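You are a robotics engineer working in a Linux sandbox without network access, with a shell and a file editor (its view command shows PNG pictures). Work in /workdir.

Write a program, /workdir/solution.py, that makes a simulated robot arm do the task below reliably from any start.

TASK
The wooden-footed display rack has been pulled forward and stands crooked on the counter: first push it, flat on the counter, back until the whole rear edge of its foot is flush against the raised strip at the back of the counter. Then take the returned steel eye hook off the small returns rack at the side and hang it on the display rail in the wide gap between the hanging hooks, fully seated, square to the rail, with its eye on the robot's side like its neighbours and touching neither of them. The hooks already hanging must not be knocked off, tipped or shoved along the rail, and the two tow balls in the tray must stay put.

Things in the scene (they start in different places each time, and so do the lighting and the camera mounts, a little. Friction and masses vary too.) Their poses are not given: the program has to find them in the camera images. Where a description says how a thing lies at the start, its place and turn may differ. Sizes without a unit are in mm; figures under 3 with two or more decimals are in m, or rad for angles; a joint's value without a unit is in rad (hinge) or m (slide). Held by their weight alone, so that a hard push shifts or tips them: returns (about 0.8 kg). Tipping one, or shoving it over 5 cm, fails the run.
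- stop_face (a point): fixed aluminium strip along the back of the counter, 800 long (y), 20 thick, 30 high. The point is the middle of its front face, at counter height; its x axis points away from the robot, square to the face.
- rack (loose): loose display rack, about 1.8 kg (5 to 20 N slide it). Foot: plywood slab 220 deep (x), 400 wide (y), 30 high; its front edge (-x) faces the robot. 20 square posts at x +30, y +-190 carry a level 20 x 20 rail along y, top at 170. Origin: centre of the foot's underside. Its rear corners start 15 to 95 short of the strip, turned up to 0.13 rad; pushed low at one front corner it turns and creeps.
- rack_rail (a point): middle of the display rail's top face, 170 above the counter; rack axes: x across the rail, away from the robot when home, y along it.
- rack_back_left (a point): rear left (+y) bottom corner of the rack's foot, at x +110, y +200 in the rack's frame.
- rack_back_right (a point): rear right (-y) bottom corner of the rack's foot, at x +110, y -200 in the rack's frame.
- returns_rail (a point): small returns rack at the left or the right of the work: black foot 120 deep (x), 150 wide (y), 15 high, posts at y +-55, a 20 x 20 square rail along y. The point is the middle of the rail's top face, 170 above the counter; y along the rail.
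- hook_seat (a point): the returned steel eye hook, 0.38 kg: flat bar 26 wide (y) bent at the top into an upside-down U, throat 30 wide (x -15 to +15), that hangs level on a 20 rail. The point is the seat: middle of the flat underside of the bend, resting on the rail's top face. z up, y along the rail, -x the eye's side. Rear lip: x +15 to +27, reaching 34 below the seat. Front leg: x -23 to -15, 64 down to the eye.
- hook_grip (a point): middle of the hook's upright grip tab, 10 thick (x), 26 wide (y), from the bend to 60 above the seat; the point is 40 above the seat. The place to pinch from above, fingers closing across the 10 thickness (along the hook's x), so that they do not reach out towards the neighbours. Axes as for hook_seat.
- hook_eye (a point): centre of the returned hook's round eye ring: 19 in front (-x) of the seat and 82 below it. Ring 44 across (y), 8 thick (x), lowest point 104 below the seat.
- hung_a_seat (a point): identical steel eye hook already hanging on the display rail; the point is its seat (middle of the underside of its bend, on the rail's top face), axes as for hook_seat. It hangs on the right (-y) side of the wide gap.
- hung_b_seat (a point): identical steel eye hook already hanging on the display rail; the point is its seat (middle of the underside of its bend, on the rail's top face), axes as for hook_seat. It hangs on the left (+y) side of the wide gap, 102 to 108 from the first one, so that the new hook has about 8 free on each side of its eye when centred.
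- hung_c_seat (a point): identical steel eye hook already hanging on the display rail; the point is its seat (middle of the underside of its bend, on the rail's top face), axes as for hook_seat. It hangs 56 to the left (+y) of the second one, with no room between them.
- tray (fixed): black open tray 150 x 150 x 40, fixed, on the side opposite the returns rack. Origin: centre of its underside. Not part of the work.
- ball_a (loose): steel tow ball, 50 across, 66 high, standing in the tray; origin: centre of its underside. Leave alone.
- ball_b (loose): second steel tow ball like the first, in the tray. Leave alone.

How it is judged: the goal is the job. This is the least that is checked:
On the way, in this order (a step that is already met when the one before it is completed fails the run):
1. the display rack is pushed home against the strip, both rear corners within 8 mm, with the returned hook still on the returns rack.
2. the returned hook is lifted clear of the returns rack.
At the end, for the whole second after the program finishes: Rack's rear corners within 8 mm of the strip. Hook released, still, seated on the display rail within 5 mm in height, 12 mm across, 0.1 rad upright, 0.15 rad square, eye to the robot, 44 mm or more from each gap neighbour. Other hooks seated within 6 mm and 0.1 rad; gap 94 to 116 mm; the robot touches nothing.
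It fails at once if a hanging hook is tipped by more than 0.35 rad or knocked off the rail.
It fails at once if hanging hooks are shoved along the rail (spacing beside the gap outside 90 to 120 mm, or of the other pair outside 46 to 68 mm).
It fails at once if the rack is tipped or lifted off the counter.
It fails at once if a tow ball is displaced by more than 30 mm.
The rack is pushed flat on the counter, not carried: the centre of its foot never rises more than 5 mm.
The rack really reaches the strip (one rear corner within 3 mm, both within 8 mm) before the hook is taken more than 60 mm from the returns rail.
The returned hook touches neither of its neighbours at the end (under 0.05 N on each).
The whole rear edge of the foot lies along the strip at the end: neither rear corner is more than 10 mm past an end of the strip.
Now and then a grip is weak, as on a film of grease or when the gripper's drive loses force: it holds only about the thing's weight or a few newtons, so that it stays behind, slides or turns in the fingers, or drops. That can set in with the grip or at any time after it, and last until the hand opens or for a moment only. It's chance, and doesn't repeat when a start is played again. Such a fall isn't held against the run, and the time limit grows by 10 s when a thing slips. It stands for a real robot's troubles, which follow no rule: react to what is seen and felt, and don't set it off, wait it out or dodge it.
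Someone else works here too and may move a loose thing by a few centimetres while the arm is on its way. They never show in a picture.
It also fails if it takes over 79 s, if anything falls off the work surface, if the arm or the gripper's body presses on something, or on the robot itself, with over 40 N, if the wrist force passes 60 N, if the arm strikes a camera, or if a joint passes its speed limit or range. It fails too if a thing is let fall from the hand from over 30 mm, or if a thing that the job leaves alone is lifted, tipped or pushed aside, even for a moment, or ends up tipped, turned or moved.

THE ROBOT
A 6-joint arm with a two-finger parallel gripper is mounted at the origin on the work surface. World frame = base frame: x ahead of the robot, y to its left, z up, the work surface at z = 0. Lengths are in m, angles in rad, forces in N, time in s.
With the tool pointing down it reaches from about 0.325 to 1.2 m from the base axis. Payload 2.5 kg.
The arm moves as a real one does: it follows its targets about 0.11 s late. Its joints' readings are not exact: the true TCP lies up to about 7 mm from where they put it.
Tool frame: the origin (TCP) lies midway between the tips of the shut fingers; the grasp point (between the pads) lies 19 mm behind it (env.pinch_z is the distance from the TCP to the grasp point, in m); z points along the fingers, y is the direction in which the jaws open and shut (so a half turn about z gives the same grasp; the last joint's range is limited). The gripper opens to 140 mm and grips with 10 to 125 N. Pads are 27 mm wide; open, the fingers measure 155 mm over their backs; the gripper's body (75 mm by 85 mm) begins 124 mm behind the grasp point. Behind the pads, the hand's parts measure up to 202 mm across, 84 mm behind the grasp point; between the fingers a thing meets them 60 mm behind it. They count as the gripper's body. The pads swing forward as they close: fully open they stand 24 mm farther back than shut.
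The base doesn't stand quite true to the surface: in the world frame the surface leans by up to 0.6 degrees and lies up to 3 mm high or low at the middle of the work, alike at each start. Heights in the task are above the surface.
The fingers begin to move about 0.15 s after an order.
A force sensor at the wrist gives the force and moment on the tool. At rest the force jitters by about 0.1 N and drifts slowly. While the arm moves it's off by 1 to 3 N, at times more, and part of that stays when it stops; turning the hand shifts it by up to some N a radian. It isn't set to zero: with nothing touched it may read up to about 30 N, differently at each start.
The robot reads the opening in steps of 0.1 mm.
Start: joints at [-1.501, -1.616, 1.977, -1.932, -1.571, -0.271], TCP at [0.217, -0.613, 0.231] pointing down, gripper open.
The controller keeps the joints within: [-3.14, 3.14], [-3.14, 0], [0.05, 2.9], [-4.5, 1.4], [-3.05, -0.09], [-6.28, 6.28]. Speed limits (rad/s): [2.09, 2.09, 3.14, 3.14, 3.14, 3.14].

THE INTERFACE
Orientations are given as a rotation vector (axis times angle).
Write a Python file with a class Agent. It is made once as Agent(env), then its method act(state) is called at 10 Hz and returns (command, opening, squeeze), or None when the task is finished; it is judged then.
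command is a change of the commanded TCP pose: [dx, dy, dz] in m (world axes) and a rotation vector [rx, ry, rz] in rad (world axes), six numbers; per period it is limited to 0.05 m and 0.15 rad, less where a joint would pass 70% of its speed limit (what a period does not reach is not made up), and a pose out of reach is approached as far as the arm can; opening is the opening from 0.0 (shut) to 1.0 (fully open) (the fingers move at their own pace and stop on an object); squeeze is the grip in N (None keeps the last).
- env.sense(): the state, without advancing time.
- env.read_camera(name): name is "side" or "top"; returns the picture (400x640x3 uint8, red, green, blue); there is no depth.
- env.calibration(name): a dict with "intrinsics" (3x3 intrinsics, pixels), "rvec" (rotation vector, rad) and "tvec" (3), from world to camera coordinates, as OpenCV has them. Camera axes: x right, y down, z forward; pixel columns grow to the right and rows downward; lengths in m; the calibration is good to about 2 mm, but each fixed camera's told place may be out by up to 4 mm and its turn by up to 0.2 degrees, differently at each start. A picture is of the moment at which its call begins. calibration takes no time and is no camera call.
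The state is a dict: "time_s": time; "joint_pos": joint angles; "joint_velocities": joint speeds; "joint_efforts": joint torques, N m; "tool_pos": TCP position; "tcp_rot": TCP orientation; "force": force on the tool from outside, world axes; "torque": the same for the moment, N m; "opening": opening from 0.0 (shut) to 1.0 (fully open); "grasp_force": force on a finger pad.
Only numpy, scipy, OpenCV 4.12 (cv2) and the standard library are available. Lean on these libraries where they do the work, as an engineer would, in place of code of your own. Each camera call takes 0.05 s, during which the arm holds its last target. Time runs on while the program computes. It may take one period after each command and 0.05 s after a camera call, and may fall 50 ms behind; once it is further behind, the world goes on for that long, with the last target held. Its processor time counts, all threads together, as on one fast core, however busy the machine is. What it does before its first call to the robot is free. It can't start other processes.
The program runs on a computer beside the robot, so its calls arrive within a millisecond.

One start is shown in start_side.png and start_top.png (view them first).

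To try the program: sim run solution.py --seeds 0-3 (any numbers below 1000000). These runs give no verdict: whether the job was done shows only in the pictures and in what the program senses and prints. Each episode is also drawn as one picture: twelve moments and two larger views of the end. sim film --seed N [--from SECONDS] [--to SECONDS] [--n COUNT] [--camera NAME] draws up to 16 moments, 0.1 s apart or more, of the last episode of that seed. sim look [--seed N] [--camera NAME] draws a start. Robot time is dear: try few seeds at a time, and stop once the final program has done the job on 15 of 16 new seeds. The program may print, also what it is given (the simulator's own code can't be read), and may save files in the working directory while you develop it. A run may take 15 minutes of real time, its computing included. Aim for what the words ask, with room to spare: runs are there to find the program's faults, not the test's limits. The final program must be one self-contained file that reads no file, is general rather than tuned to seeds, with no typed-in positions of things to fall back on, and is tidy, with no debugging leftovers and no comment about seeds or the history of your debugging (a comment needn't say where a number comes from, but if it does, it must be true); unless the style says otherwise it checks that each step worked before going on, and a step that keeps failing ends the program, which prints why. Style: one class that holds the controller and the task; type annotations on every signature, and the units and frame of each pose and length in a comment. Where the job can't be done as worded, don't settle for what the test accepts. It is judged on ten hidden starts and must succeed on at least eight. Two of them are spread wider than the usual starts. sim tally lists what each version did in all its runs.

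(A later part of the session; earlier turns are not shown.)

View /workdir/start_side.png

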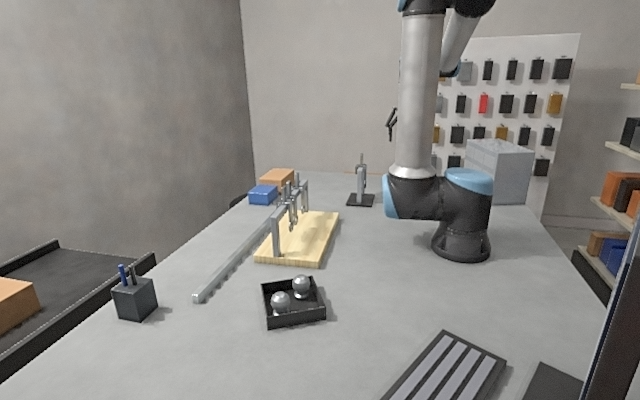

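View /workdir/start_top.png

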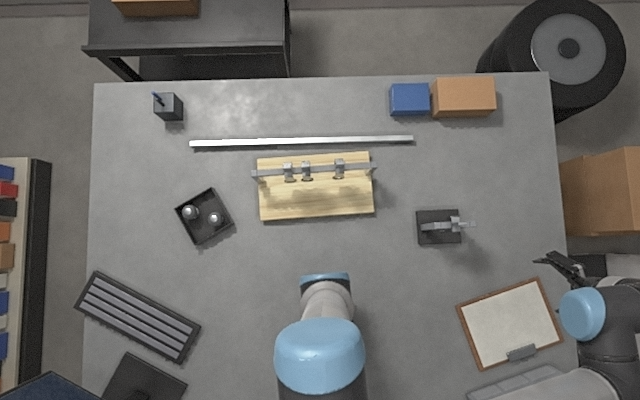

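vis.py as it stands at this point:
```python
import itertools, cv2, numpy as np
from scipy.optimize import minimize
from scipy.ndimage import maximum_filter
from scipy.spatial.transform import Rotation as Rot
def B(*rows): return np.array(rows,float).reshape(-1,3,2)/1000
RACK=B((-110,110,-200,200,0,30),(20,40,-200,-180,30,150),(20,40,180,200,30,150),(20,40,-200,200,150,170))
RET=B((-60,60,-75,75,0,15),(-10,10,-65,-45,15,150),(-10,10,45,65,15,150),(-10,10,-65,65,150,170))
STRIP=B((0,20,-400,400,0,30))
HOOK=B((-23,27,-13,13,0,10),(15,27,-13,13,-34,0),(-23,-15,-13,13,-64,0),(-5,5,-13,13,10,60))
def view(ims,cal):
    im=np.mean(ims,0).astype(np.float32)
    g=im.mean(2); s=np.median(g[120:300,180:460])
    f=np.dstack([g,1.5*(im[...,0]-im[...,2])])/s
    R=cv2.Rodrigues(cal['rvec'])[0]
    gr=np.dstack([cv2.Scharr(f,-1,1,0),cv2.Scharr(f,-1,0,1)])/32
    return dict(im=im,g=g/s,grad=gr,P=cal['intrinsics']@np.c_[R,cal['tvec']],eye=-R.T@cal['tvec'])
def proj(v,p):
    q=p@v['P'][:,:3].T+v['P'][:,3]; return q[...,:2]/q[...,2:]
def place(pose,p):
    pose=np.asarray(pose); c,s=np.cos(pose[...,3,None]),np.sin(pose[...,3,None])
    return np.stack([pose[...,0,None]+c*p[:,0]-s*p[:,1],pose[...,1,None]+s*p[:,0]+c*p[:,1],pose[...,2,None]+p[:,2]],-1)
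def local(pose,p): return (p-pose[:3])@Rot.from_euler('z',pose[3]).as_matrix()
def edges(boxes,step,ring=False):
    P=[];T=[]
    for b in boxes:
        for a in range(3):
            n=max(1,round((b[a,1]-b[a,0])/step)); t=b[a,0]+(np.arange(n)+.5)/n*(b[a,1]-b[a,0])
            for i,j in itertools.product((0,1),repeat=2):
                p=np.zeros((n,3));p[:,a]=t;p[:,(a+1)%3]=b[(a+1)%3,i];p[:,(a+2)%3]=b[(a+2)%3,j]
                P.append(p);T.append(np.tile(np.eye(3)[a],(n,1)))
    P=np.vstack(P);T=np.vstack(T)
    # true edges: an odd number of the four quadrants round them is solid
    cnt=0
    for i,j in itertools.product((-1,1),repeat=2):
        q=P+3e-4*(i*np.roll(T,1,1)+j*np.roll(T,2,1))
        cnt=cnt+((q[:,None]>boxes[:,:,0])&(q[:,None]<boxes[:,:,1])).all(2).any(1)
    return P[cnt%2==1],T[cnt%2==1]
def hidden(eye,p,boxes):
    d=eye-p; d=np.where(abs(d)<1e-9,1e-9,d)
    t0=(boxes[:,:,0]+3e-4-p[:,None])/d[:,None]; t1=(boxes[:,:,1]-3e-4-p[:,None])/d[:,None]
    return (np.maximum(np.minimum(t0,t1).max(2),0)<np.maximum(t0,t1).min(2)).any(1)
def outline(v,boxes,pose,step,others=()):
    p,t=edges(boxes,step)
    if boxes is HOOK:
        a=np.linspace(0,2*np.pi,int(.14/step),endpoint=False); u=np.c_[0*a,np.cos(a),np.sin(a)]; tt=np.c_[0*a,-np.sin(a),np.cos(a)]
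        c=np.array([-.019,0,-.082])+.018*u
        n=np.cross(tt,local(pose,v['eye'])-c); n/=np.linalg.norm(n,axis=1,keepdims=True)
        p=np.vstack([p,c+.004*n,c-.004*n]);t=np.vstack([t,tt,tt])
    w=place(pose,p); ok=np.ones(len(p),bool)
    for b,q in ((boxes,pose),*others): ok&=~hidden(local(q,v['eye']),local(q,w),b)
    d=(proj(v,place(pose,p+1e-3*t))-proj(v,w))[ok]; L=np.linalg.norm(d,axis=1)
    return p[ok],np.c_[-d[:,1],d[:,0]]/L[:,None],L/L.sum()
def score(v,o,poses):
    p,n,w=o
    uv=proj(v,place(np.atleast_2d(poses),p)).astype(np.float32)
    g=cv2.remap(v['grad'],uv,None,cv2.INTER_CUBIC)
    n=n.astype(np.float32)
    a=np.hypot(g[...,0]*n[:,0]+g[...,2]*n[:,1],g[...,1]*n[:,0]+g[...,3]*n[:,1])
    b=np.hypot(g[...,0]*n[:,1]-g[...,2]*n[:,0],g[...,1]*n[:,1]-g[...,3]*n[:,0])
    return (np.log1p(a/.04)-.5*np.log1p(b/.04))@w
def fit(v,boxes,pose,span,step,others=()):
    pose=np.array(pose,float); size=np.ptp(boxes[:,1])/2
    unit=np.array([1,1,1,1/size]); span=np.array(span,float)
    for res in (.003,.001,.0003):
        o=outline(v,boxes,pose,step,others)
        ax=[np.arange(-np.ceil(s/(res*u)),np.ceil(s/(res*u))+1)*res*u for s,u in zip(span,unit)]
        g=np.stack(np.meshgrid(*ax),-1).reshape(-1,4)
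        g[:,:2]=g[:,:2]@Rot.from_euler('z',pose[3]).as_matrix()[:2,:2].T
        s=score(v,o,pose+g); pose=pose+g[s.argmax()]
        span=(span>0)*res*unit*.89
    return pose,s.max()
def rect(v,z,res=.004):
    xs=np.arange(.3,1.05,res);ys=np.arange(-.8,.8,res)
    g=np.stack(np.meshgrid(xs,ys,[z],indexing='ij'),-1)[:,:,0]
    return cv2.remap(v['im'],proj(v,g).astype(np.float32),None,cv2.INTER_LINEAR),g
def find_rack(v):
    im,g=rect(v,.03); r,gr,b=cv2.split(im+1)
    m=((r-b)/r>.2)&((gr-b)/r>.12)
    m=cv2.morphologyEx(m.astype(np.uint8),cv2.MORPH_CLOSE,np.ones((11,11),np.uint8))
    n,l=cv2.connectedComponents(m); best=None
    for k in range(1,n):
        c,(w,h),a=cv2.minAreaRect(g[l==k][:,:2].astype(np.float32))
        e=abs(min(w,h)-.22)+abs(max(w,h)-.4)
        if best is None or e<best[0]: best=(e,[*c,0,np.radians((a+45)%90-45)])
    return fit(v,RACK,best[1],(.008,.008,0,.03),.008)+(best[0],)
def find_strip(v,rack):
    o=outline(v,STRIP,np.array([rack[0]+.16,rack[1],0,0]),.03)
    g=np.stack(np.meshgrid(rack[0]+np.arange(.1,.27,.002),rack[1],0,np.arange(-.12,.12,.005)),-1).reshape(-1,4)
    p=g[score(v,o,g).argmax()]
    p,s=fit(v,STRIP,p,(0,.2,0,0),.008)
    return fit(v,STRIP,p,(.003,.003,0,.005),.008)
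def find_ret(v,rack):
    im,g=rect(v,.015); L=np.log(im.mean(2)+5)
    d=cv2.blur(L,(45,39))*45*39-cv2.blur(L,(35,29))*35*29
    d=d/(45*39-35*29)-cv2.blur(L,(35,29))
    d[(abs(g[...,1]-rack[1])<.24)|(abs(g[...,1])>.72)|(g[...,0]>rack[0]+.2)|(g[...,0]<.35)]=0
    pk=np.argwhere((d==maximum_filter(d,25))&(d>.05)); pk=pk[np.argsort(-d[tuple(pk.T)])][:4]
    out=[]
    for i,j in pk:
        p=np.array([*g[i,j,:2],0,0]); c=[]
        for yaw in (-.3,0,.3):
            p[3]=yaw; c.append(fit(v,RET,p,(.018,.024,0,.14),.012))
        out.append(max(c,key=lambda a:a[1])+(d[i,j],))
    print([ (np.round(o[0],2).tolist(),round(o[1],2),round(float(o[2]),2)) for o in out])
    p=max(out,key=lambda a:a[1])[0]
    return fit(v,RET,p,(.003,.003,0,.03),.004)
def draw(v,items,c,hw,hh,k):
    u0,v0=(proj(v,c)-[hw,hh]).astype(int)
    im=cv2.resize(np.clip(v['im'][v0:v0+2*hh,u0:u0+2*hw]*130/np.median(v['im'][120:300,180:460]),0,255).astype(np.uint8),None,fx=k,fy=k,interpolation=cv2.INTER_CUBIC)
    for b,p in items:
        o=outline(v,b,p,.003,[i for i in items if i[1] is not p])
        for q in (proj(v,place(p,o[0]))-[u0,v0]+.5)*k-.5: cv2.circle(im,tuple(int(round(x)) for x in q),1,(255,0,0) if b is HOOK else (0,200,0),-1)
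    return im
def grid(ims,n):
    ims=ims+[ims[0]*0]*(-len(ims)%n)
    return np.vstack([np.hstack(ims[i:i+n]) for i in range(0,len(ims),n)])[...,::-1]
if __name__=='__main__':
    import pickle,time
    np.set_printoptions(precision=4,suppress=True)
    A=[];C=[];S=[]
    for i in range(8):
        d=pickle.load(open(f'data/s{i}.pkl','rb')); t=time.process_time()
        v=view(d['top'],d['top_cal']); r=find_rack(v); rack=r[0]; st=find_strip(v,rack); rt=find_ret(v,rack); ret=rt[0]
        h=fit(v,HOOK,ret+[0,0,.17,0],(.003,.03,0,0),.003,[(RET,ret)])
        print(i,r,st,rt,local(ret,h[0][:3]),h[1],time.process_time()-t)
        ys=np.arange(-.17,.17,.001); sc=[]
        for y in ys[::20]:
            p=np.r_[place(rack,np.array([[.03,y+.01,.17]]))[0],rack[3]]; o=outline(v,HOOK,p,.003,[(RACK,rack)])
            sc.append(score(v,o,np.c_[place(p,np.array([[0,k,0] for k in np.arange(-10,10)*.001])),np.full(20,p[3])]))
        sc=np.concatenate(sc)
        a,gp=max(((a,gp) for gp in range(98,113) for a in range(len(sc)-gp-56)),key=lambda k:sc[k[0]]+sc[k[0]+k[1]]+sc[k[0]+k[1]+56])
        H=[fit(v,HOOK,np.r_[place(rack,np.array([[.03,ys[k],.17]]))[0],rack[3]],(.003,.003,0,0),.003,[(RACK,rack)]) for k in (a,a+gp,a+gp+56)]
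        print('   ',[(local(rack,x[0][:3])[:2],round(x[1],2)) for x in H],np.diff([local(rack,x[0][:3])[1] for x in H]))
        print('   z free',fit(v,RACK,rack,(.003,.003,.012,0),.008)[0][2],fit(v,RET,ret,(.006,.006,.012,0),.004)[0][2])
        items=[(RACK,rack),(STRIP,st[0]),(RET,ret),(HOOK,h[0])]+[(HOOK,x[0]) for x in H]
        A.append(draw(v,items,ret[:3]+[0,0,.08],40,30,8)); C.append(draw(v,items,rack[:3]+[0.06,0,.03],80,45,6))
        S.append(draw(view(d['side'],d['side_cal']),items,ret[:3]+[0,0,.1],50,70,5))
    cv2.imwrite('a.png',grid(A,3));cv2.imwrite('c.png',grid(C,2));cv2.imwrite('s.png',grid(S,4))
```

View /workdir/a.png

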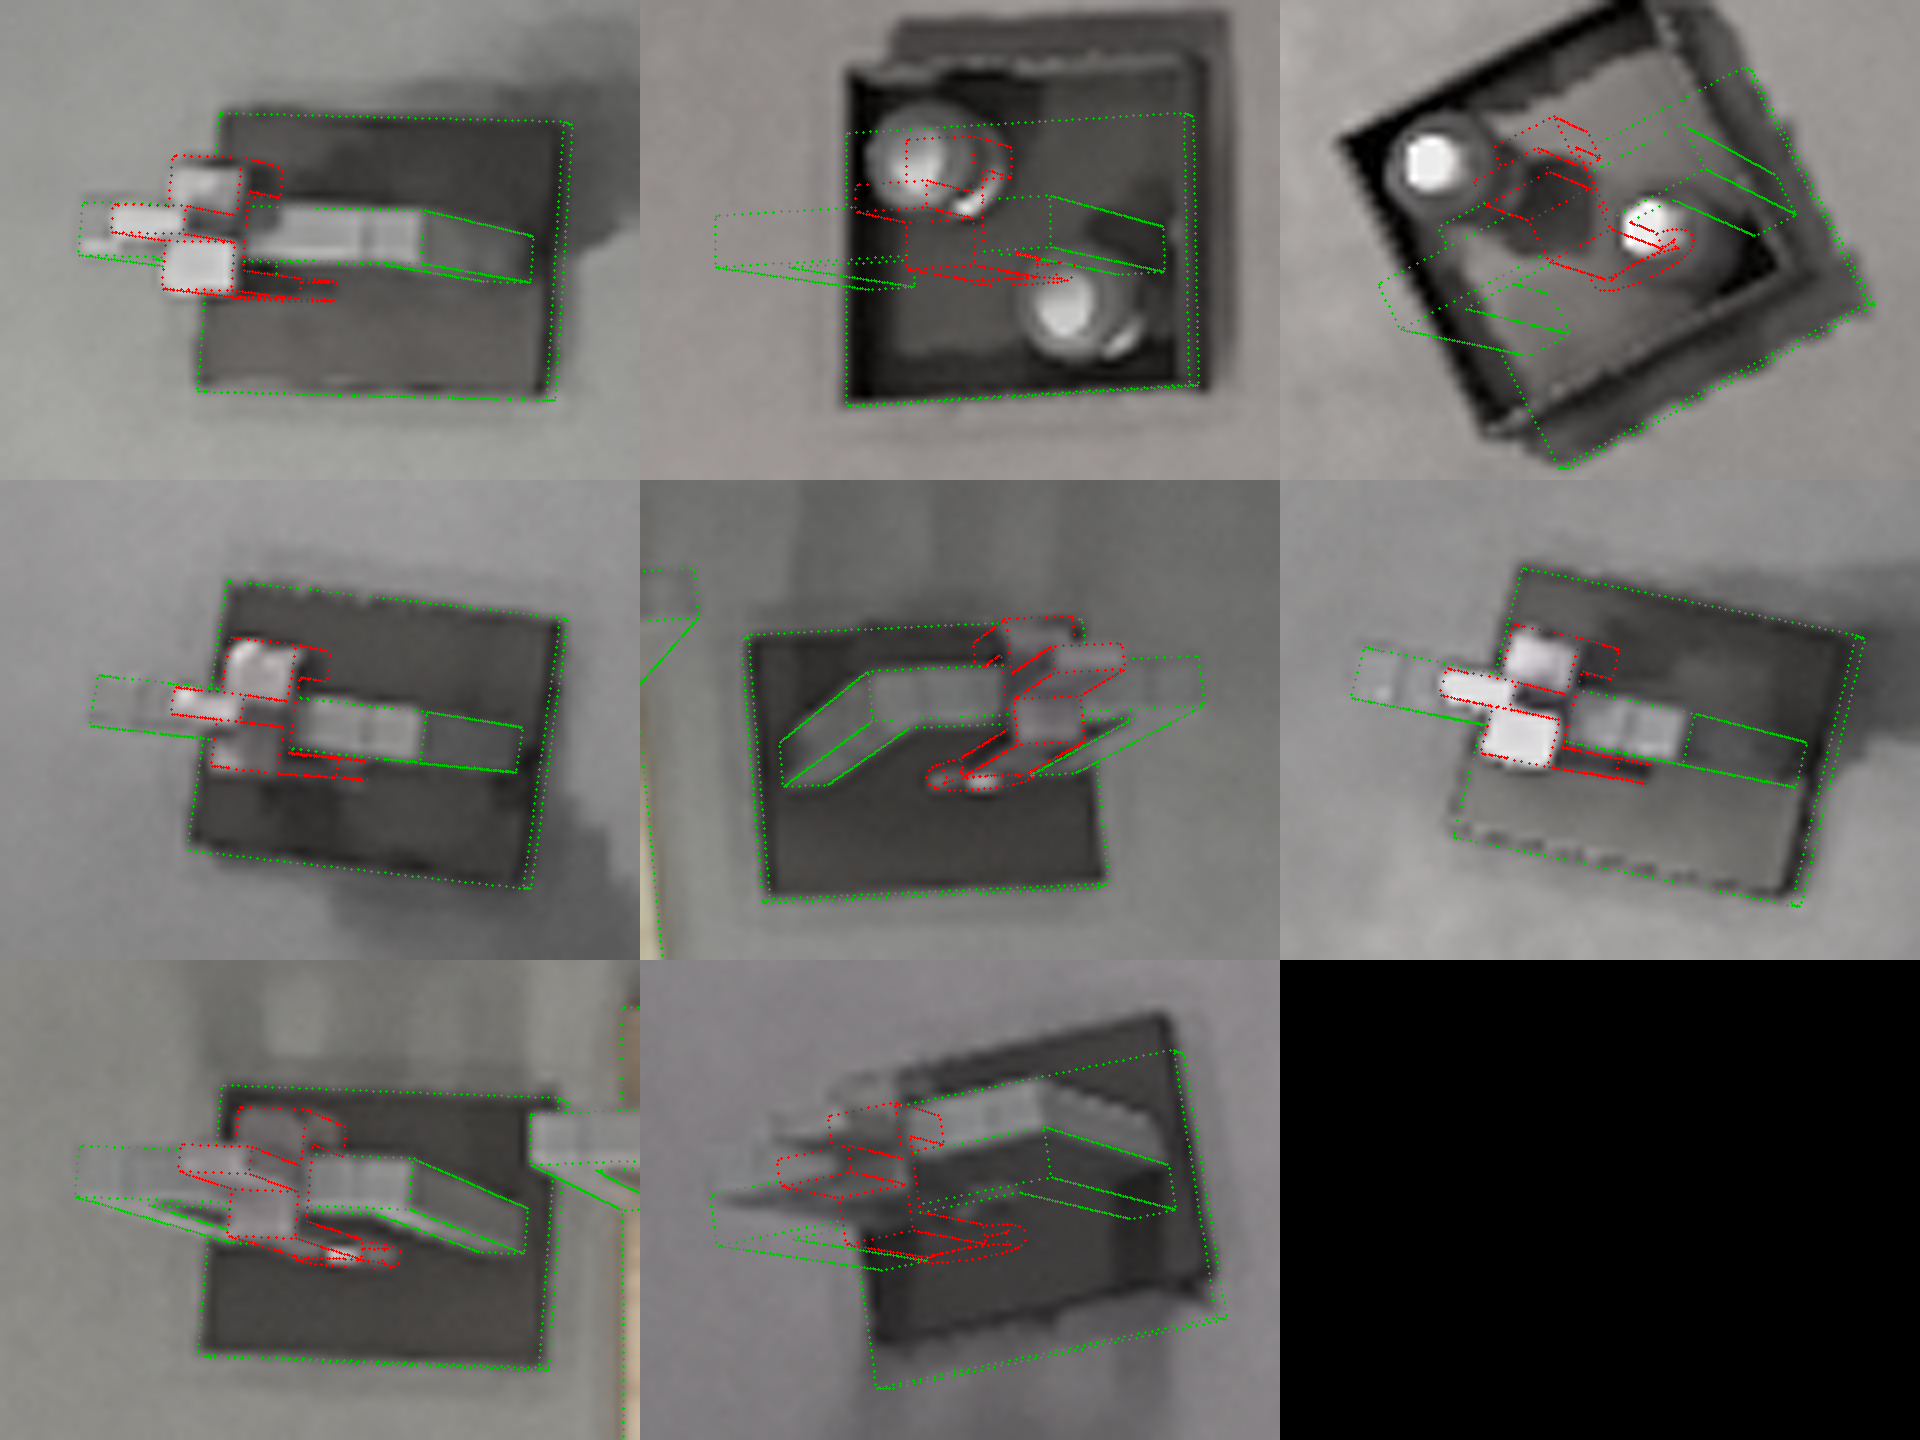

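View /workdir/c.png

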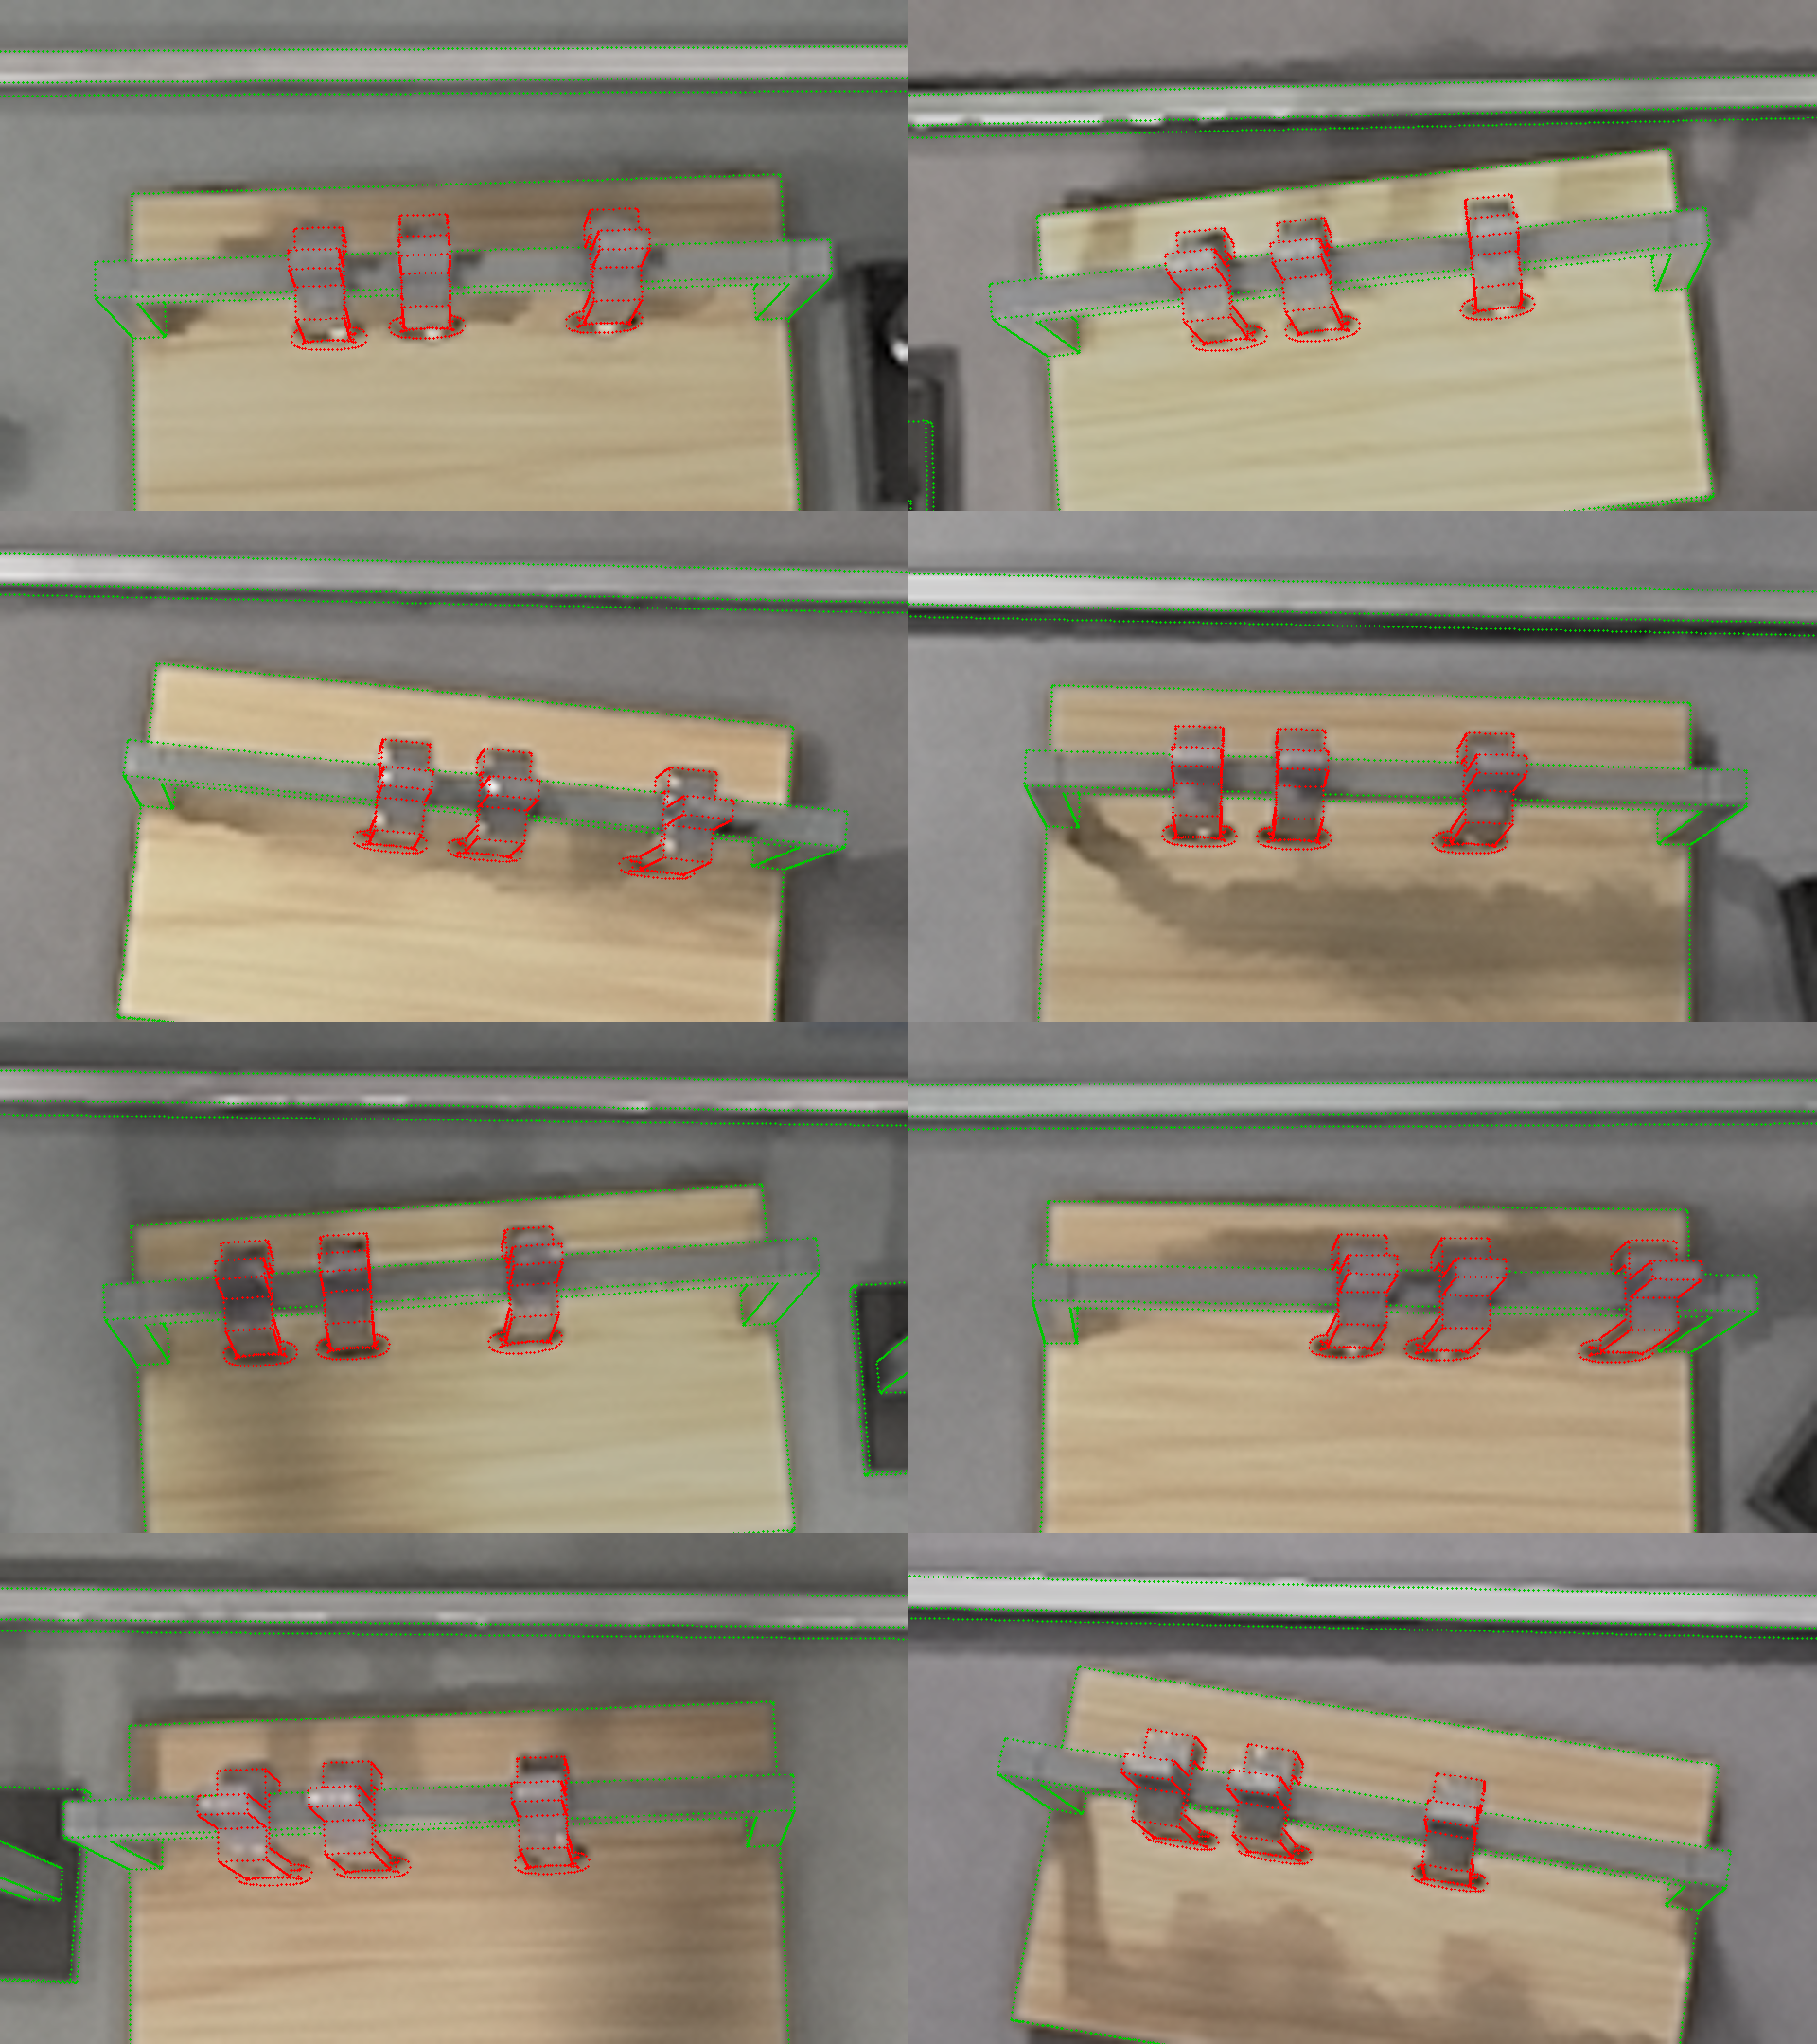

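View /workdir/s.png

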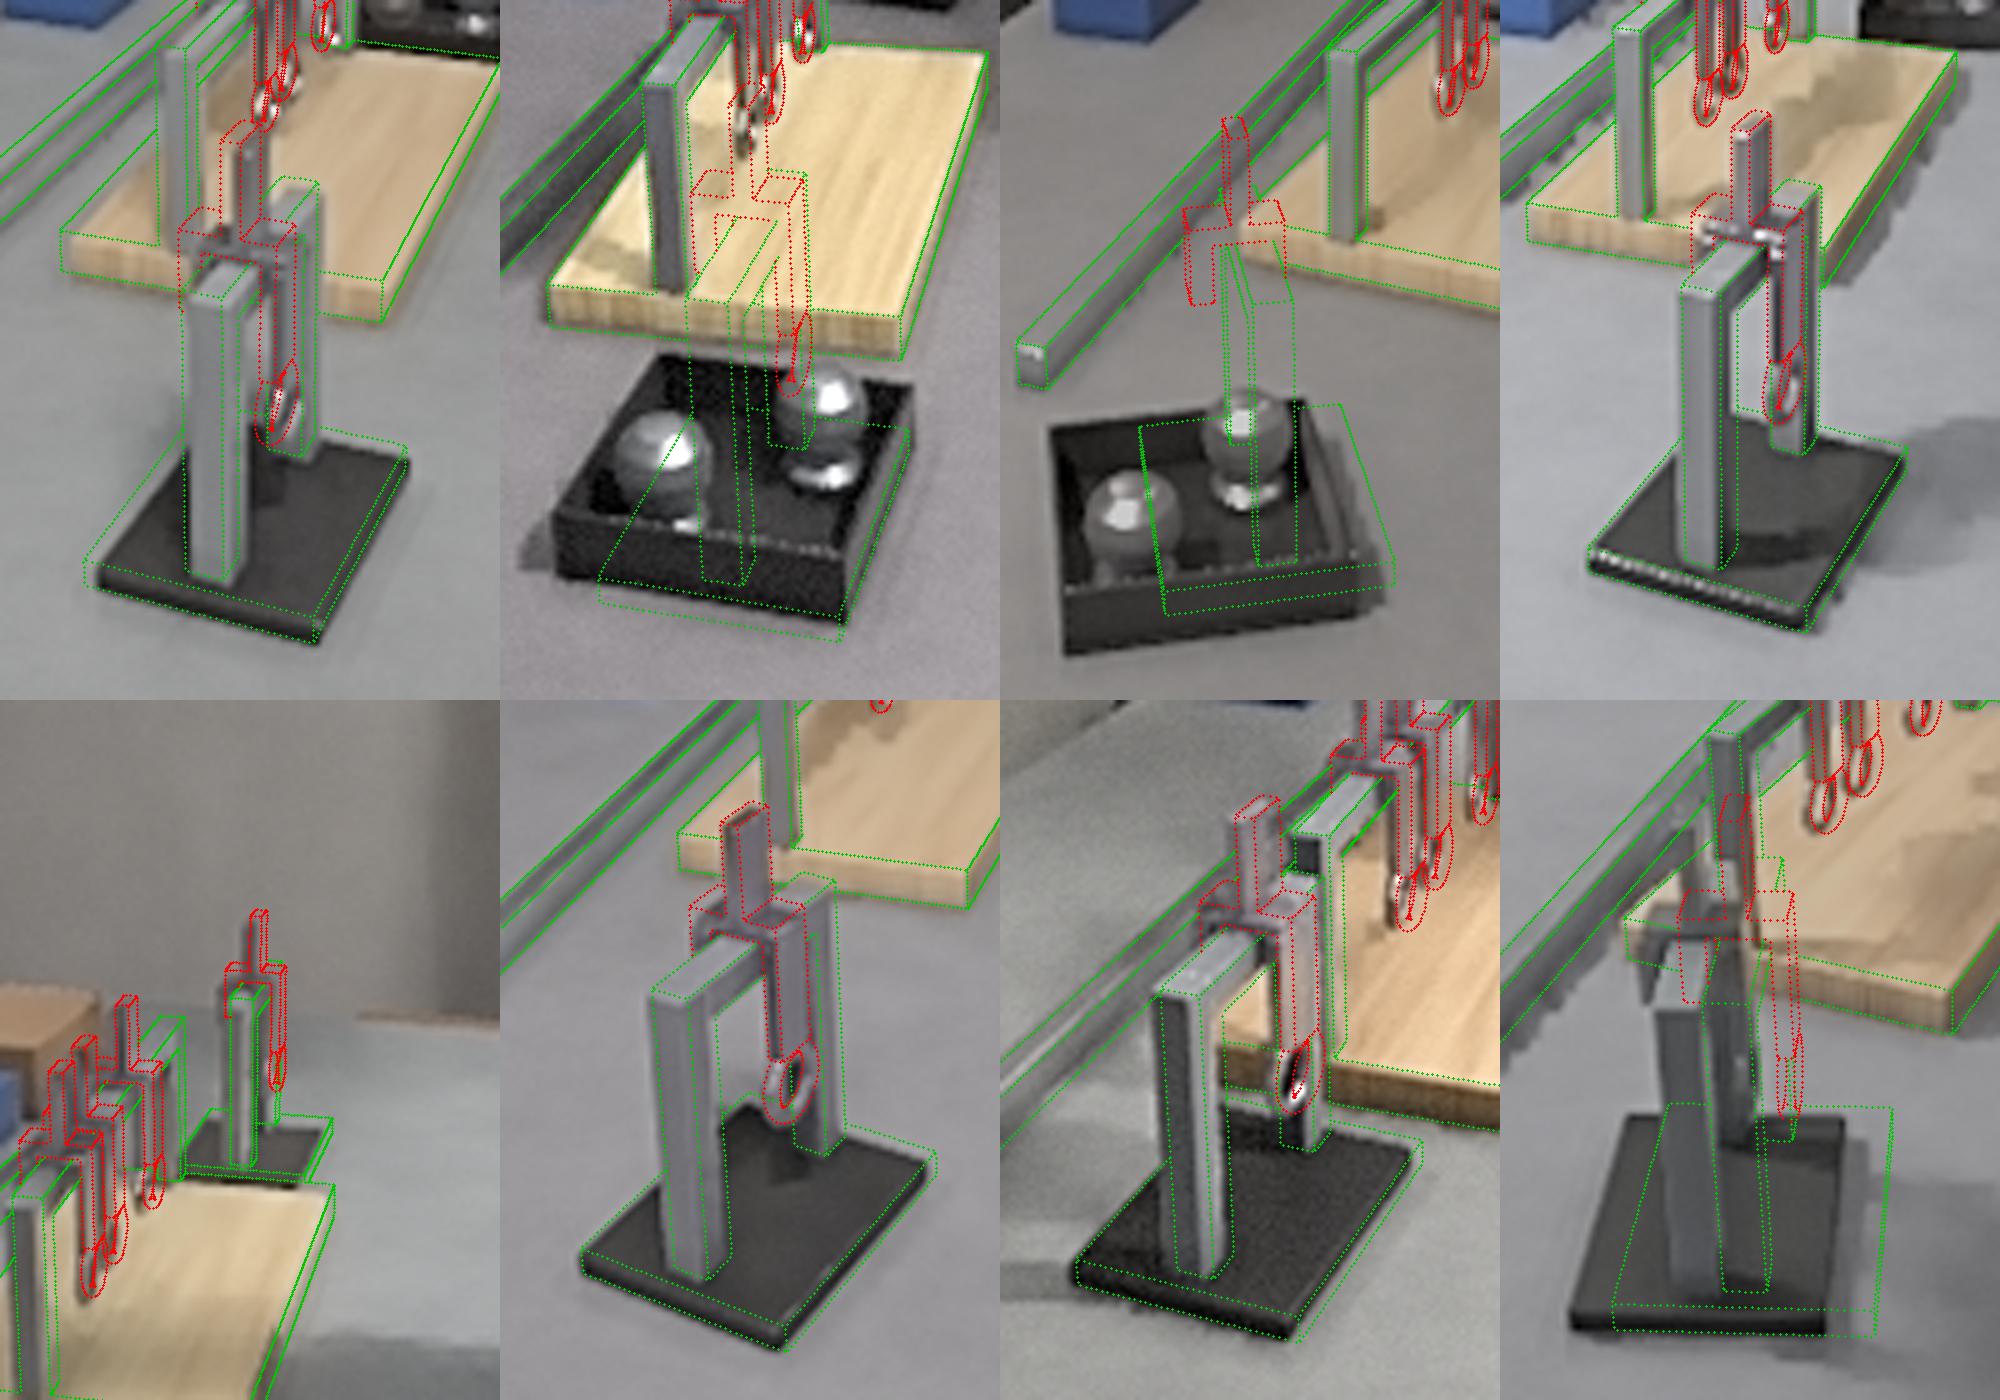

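```bash
cd /workdir; python3 - <<'E'
s=open('vis.py').read()
a=s.index("    out=[]\n    for i,j in pk"); b=s.index("    print([ (np.round")
s=s[:a]+'''    out=[]
    for i,j in pk:
        c=[]
        off=np.stack(np.meshgrid(np.arange(-.048,.05,.004),np.arange(-.048,.05,.004),0,0),-1).reshape(-1,4)
        for yaw in np.arange(-.48,.5,.06):
            p=np.array([*g[i,j,:2],0,yaw]); sc=score(v,outline(v,RET,p,.02),p+off); c.append((p+off[sc.argmax()],sc.max()))
        out.append(fit(v,RET,max(c,key=lambda a:a[1])[0],(.003,.003,0,.04),.005)+(d[i,j],))
'''+s[b:]
s=s.replace("27,-13,13,0,10)","27,-13,13,0,8)").replace("13,10,60","13,8,60")
open('vis.py','w').write(s)
E
OMP_NUM_THREADS=1 python3 vis.py | grep -v '^   '
sed '/^if __name__/,$d' vis.py > exp.py; cat >> exp.py <<'E'
import pickle
np.set_printoptions(precision=4,suppress=True)
def down(yaw): return Rot.from_euler('z',yaw-np.pi/2)*Rot.from_euler('x',np.pi)
class Agent:
    def __init__(s,env): s.env=env; s.g=s.task(); s.log=[]; s.shots=[]; s.op=1.; s.sq=60.; s.tag=''
    def act(s,st):
        s.st=st; s.log.append((s.tag,st,getattr(s,'p',st['tool_pos']).copy()))
        r=next(s.g,None)
        if r is None: pickle.dump((s.log,s.shots),open('/workdir/data/e_%s.pkl'%s.key,'wb')); print(s.key)
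        return r
    def shot(s,name):
        d={'name':name,'st':s.st}
        for c in('top','side'): d[c]=[s.env.read_camera(c) for _ in range(2)]; d[c+'_cal']=s.env.calibration(c)
        s.shots.append(d); return view(d['top'],d['top_cal'])
    def step(s,p,R=None):
        R=s.R if R is None else R
        c=np.r_[p-s.p,(R*s.R.inv()).as_rotvec()]; s.p=np.array(p); s.R=R
        yield c,s.op,s.sq
    def wait(s,n):
        for _ in range(n): yield from s.step(s.p)
    def move(s,p,R=None,v=.3):
        R=s.R if R is None else R; p0=s.p; R0=s.R; rv=(R*R0.inv()).as_rotvec()
        cy=lambda p:np.array([np.hypot(*p[:2]),np.arctan2(p[1],p[0]),p[2]]); a,b=cy(p0),cy(np.array(p))
        n=int(max(4,10*1.57*max(np.linalg.norm(p-p0)/v,np.linalg.norm(rv)/1.1,abs(b[1]-a[1])/.9)))
        for k in range(1,n+1):
            u=.5-.5*np.cos(np.pi*k/n); r,t,z=a+(b-a)*u
            yield from s.step(np.array([r*np.cos(t),r*np.sin(t),z]),Rot.from_rotvec(rv*u)*R0)
    def guard(s,d,dist,v,lim,f0=None):
        d=np.array(d,float); f0=s.st['force'] if f0 is None else f0
        for _ in range(int(dist/v*10)):
            if -(s.st['force']-f0)@d>lim: return True
            yield from s.step(s.p+d*v/10)
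        return False
    def task(s):
        s.p=s.st['tool_pos'];s.R=Rot.from_rotvec(s.st['tcp_rot'])
        v=s.shot('start'); rack=find_rack(v)[0]; strip=find_strip(v,rack)[0]; ret=find_ret(v,rack)[0]
        s.key='%.0f'%(rack[0]*1000)
        hook=fit(v,HOOK,ret+[0,0,.17,0],(.003,.03,0,0),.003,[(RET,ret)])[0]
        print(rack,strip,ret,hook)
        x=rack[0]-.11-.045
        s.tag='go'
        yield from s.move(s.p+[0,0,.06])
        yield from s.move([x,rack[1],.27],down(strip[3]+np.pi/2))
        yield from s.move([x,rack[1],.0]); yield from s.wait(4); s.shot('front')
        s.tag='touch'; yield from s.guard([0,0,-1],.045,.012,6); yield from s.wait(3)
        z0=s.st['tool_pos'][2]; print('z0',z0)
        yield from s.move(s.p+[0,0,.012]); yield from s.wait(3); s.tag='push'; f0=s.st['force']
        yield from s.guard([1,0,0],strip[0]-.2335-.018-x,.04,28,f0); s.tag='slow'
        yield from s.guard([1,0,0],.04,.008,28,f0); yield from s.wait(4)
        dx=s.st['tool_pos'][0]-(strip[0]-.2335); print('dx',dx); s.tag='back'
        yield from s.move(s.p+[-.02,0,0]); yield from s.move([*s.p[:2],.3])
        s.op=.45
        yield from s.move([*hook[:2],.3],down(hook[3])); yield from s.wait(3); v=s.shot('hover')
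        rack=find_rack(v)[0]; print('rack',rack,local(strip,place(rack,np.array([[.11,.2,0],[.11,-.2,0]]))))
        ys=np.arange(-.17,.17,.001); sc=[]
        for y in ys[::20]:
            p=np.r_[place(rack,np.array([[.03,y+.01,.17]]))[0],rack[3]]; o=outline(v,HOOK,p,.003,[(RACK,rack)])
            sc.append(score(v,o,np.c_[place(p,np.array([[0,k,0] for k in np.arange(-10,10)*.001])),np.full(20,p[3])]))
        sc=np.concatenate(sc)
        a,gp=max(((a,gp) for gp in range(98,113) for a in range(len(sc)-gp-56)),key=lambda k:sc[k[0]]+sc[k[0]+k[1]]+sc[k[0]+k[1]+56])
        tgt=place(rack,np.array([[.03,ys[a]+gp/2000,.17]]))[0]; print('tgt',tgt)
        zg=z0+.024+.17+.04-.019+.002
        yield from s.move([*hook[:2],zg+.03]); yield from s.wait(3); s.tag='desc'
        yield from s.guard([0,0,-1],.03,.03,8); yield from s.wait(3); s.shot('pre'); s.tag='close'
        s.op=0; yield from s.wait(12); s.shot('grip'); s.tag='lift'
        yield from s.move(s.p+[0,0,.05],v=.08); yield from s.move(s.p+[0,0,.14]); yield from s.wait(3); s.shot('lifted'); s.tag='carry'
        yield from s.move([tgt[0]+dx-.06,tgt[1],s.p[2]],down(rack[3])); yield from s.wait(3); s.shot('above')
        yield from s.move([*s.p[:2],zg+.05]); yield from s.wait(3); s.shot('before')
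        yield from s.move([tgt[0]+dx,tgt[1],zg+.05]); yield from s.wait(3); s.shot('over'); s.tag='lower'
        yield from s.guard([0,0,-1],.038,.025,6); yield from s.guard([0,0,-1],.03,.008,6); yield from s.wait(3); s.shot('seated'); s.tag='open'
        s.op=.45; yield from s.wait(10); yield from s.move(s.p+[0,0,.1]); yield from s.wait(2); s.shot('released')
        yield from s.move([.45,-.4,.32]); yield from s.wait(2); v=s.shot('end')
        print('placed',local(np.r_[tgt,rack[3]],fit(v,HOOK,np.r_[tgt,rack[3]],(.006,.015,0,0),.003,[(RACK,rack)])[0][:3]))
E
sim run exp.py --seeds 1-1;  sim run exp.py --seeds 7-7; ls pics
```

```text
[([0.5, -0.33, 0.0, 0.03], np.float64(0.63), 0.37), ([0.42, 0.41, 0.0, -0.03], np.float64(1.15), 0.36), ([0.5, -0.29, 0.0, 0.04], np.float64(0.74), 0.34), ([0.67, 0.26, 0.0, -0.01], np.float64(0.59), 0.08)]
0 (array([ 0.5282, -0.0063,  0.    ,  0.0244]), np.float64(1.2972668465162498), 0.004204576015472389) (array([ 0.7042, -0.038 ,  0.    , -0.0007]), np.float64(1.6999093210204692)) (array([ 0.42  ,  0.4113,  0.    , -0.0267]), np.float64(1.1455792579397357)) [0.0007 0.0156 0.17  ] 1.14230286702802 0.575367558
[([0.43, 0.45, 0.0, 0.04], np.float64(0.81), 0.43), ([0.43, 0.45, 0.0, 0.04], np.float64(0.81), 0.36), ([0.55, -0.33, 0.0, -0.11], np.float64(1.06), 0.33), ([0.65, -0.17, 0.0, 0.03], np.float64(0.72), 0.14)]
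1 (array([0.523 , 0.0972, 0.    , 0.0868]), np.float64(1.5278625433134536), 0.01586944639682772) (array([0.6753, 0.118 , 0.    , 0.0008]), np.float64(1.8458737373097187)) (array([ 0.5481, -0.335 ,  0.    , -0.116 ]), np.float64(1.0654848153034622)) [0.0007 0.0003 0.17  ] 0.8443315828280624 0.5702258499999999
[([0.53, 0.43, 0.0, 0.52], np.float64(0.78), 0.38), ([0.52, -0.48, 0.0, -0.15], np.float64(1.15), 0.37), ([0.49, 0.41, 0.0, 0.55], np.float64(0.78), 0.29), ([0.59, 0.2, 0.0, 0.0], np.float64(0.7), 0.17)]
2 (array([ 0.4558, -0.0702,  0.    , -0.0822]), np.float64(1.6114131246423726), 0.0156520354747772) (array([ 0.6301, -0.0795,  0.    , -0.0007]), np.float64(1.7181530163968772)) (array([ 0.5201, -0.4813,  0.    , -0.1533]), np.float64(1.1487175899971545)) [ 0.0013 -0.0006  0.17  ] 0.6959003693240037 0.5431740150000002
[([0.39, 0.4, 0.0, -0.09], np.float64(1.2), 0.39), ([0.54, -0.34, 0.0, 0.19], np.float64(0.67), 0.34), ([0.46, -0.41, 0.0, 0.2], np.float64(0.51), 0.33), ([0.5, -0.42, 0.0, 0.18], np.float64(0.49), 0.33)]
3 (array([ 0.5397, -0.063 ,  0.    , -0.0077]), np.float64(1.452405711349973), 0.0025729912519455167) (array([ 0.7014, -0.023 ,  0.    , -0.0015]), np.float64(1.5972929260002442)) (array([ 0.393 ,  0.3966,  0.    , -0.0893]), np.float64(1.1990255031767005)) [ 0.003 -0.     0.17 ] 1.0053227312384592 0.5400576670000001
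[([0.42, 0.38, 0.0, -0.3], np.float64(0.62), 0.44), ([0.57, -0.35, 0.0, 0.05], np.float64(1.15), 0.4), ([0.42, 0.38, 0.0, -0.3], np.float64(0.62), 0.32), ([0.7, 0.26, 0.0, -0.01], np.float64(0.64), 0.11)]
4 (array([ 0.5587, -0.0226,  0.    ,  0.0768]), np.float64(1.3322080019199691), 0.015562676191329977) (array([ 0.7331, -0.0306,  0.    , -0.005 ]), np.float64(1.6697206717084656)) (array([ 0.5666, -0.3521,  0.    ,  0.0547]), np.float64(1.1488850954479424)) [-0.0007 -0.001   0.17  ] 0.8251754622988308 0.5462333310000003
[([0.44, 0.45, 0.0, -0.22], np.float64(0.97), 0.38), ([0.48, -0.45, 0.0, -0.4], np.float64(0.58), 0.3), ([0.48, -0.46, 0.0, -0.46], np.float64(0.58), 0.28), ([0.49, -0.39, 0.0, -0.0], np.float64(0.58), 0.27)]
5 (array([ 0.5289, -0.1084,  0.    , -0.0268]), np.float64(1.3313692241276727), 0.0034750181436538907) (array([ 0.6981, -0.0611,  0.    , -0.005 ]), np.float64(1.6814853729486037)) (array([ 0.4404,  0.4518,  0.    , -0.22  ]), np.float64(0.9465179694151958)) [ 0.0027 -0.0093  0.17  ] 1.4484402394238745 0.548436573
[([0.52, 0.44, 0.0, -0.03], np.float64(1.23), 0.34), ([0.41, -0.3, 0.0, -0.26], np.float64(0.74), 0.28), ([0.41, -0.3, 0.0, -0.26], np.float64(0.74), 0.24), ([0.64, 0.42, 0.0, -0.05], np.float64(0.57), 0.11)]
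6 (array([0.5141, 0.1319, 0.    , 0.0493]), np.float64(1.2720582082917047), 0.011242606043815634) (array([0.6814, 0.0842, 0.    , 0.0025]), np.float64(1.6273990251452455)) (array([ 0.518 ,  0.4436,  0.    , -0.028 ]), np.float64(1.2341959839789824)) [-0.0007 -0.0117  0.17  ] 0.9717790644963744 0.5806818749999998
[([0.36, -0.39, 0.0, -0.31], np.float64(0.55), 0.42), ([0.43, 0.48, 0.0, 0.25], np.float64(1.14), 0.4), ([0.58, -0.2, 0.0, 0.01], np.float64(0.57), 0.18), ([0.6, 0.35, 0.0, 0.01], np.float64(0.7), 0.16)]
7 (array([ 0.4482,  0.0819,  0.    , -0.1292]), np.float64(1.4378199897892296), 0.008209417462348961) (array([0.6186, 0.1016, 0.    , 0.0018]), np.float64(1.8821284999583008)) (array([0.432 , 0.4787, 0.    , 0.2453]), np.float64(1.1387808054796222)) [-0.0003 -0.      0.17  ] 0.618895916515452 0.5700136789999997
seed 1: stopped at 9.07 s: the force at the wrist passed 60 N (9.07 s, 0.66 s of it while the program computed)
  peaks (forces smoothed over 0.04 s; joint_speed as a share of its limit): {'wrist_N': 67.01, 'joint_speed': 0.26}
  printed:
    [([0.43, 0.45, 0.0, 0.04], np.float64(0.82), 0.43), ([0.43, 0.45, 0.0, 0.04], np.float64(0.82), 0.36), ([0.55, -0.33, 0.0, -0.12], np.float64(1.06), 0.33), ([0.65, -0.17, 0.0, 0.03], np.float64(0.73), 0.14)]
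    [0.5229 0.0971 0.     0.0866] [0.6752 0.1181 0.     0.0008] [ 0.5481 -0.335   0.     -0.12  ] [ 0.5489 -0.3348  0.17   -0.12  ]
seed 1 drawn, picture: /workdir/pics/film_9_1.png
1 run
seed 7: stopped at 8.96 s: the force at the wrist passed 60 N (8.96 s, 0.62 s of it while the program computed)
  peaks (forces smoothed over 0.04 s; joint_speed as a share of its limit): {'wrist_N': 61.1, 'joint_speed': 0.26}
  printed:
    [([0.36, -0.39, 0.0, -0.31], np.float64(0.55), 0.42), ([0.43, 0.48, 0.0, 0.25], np.float64(1.14), 0.4), ([0.58, -0.2, 0.0, 0.02], np.float64(0.58), 0.18), ([0.6, 0.35, 0.0, 0.01], np.float64(0.7), 0.16)]
    [ 0.4482  0.0819  0.     -0.1292] [0.6186 0.1016 0.     0.0018] [0.432  0.4787 0.     0.2453] [0.4318 0.4783 0.17   0.2453]
seed 7 drawn, picture: /workdir/pics/film_10_7.png
1 run
film_10_7.png
film_9_1.png
```

View /workdir/pics/film_9_1.png

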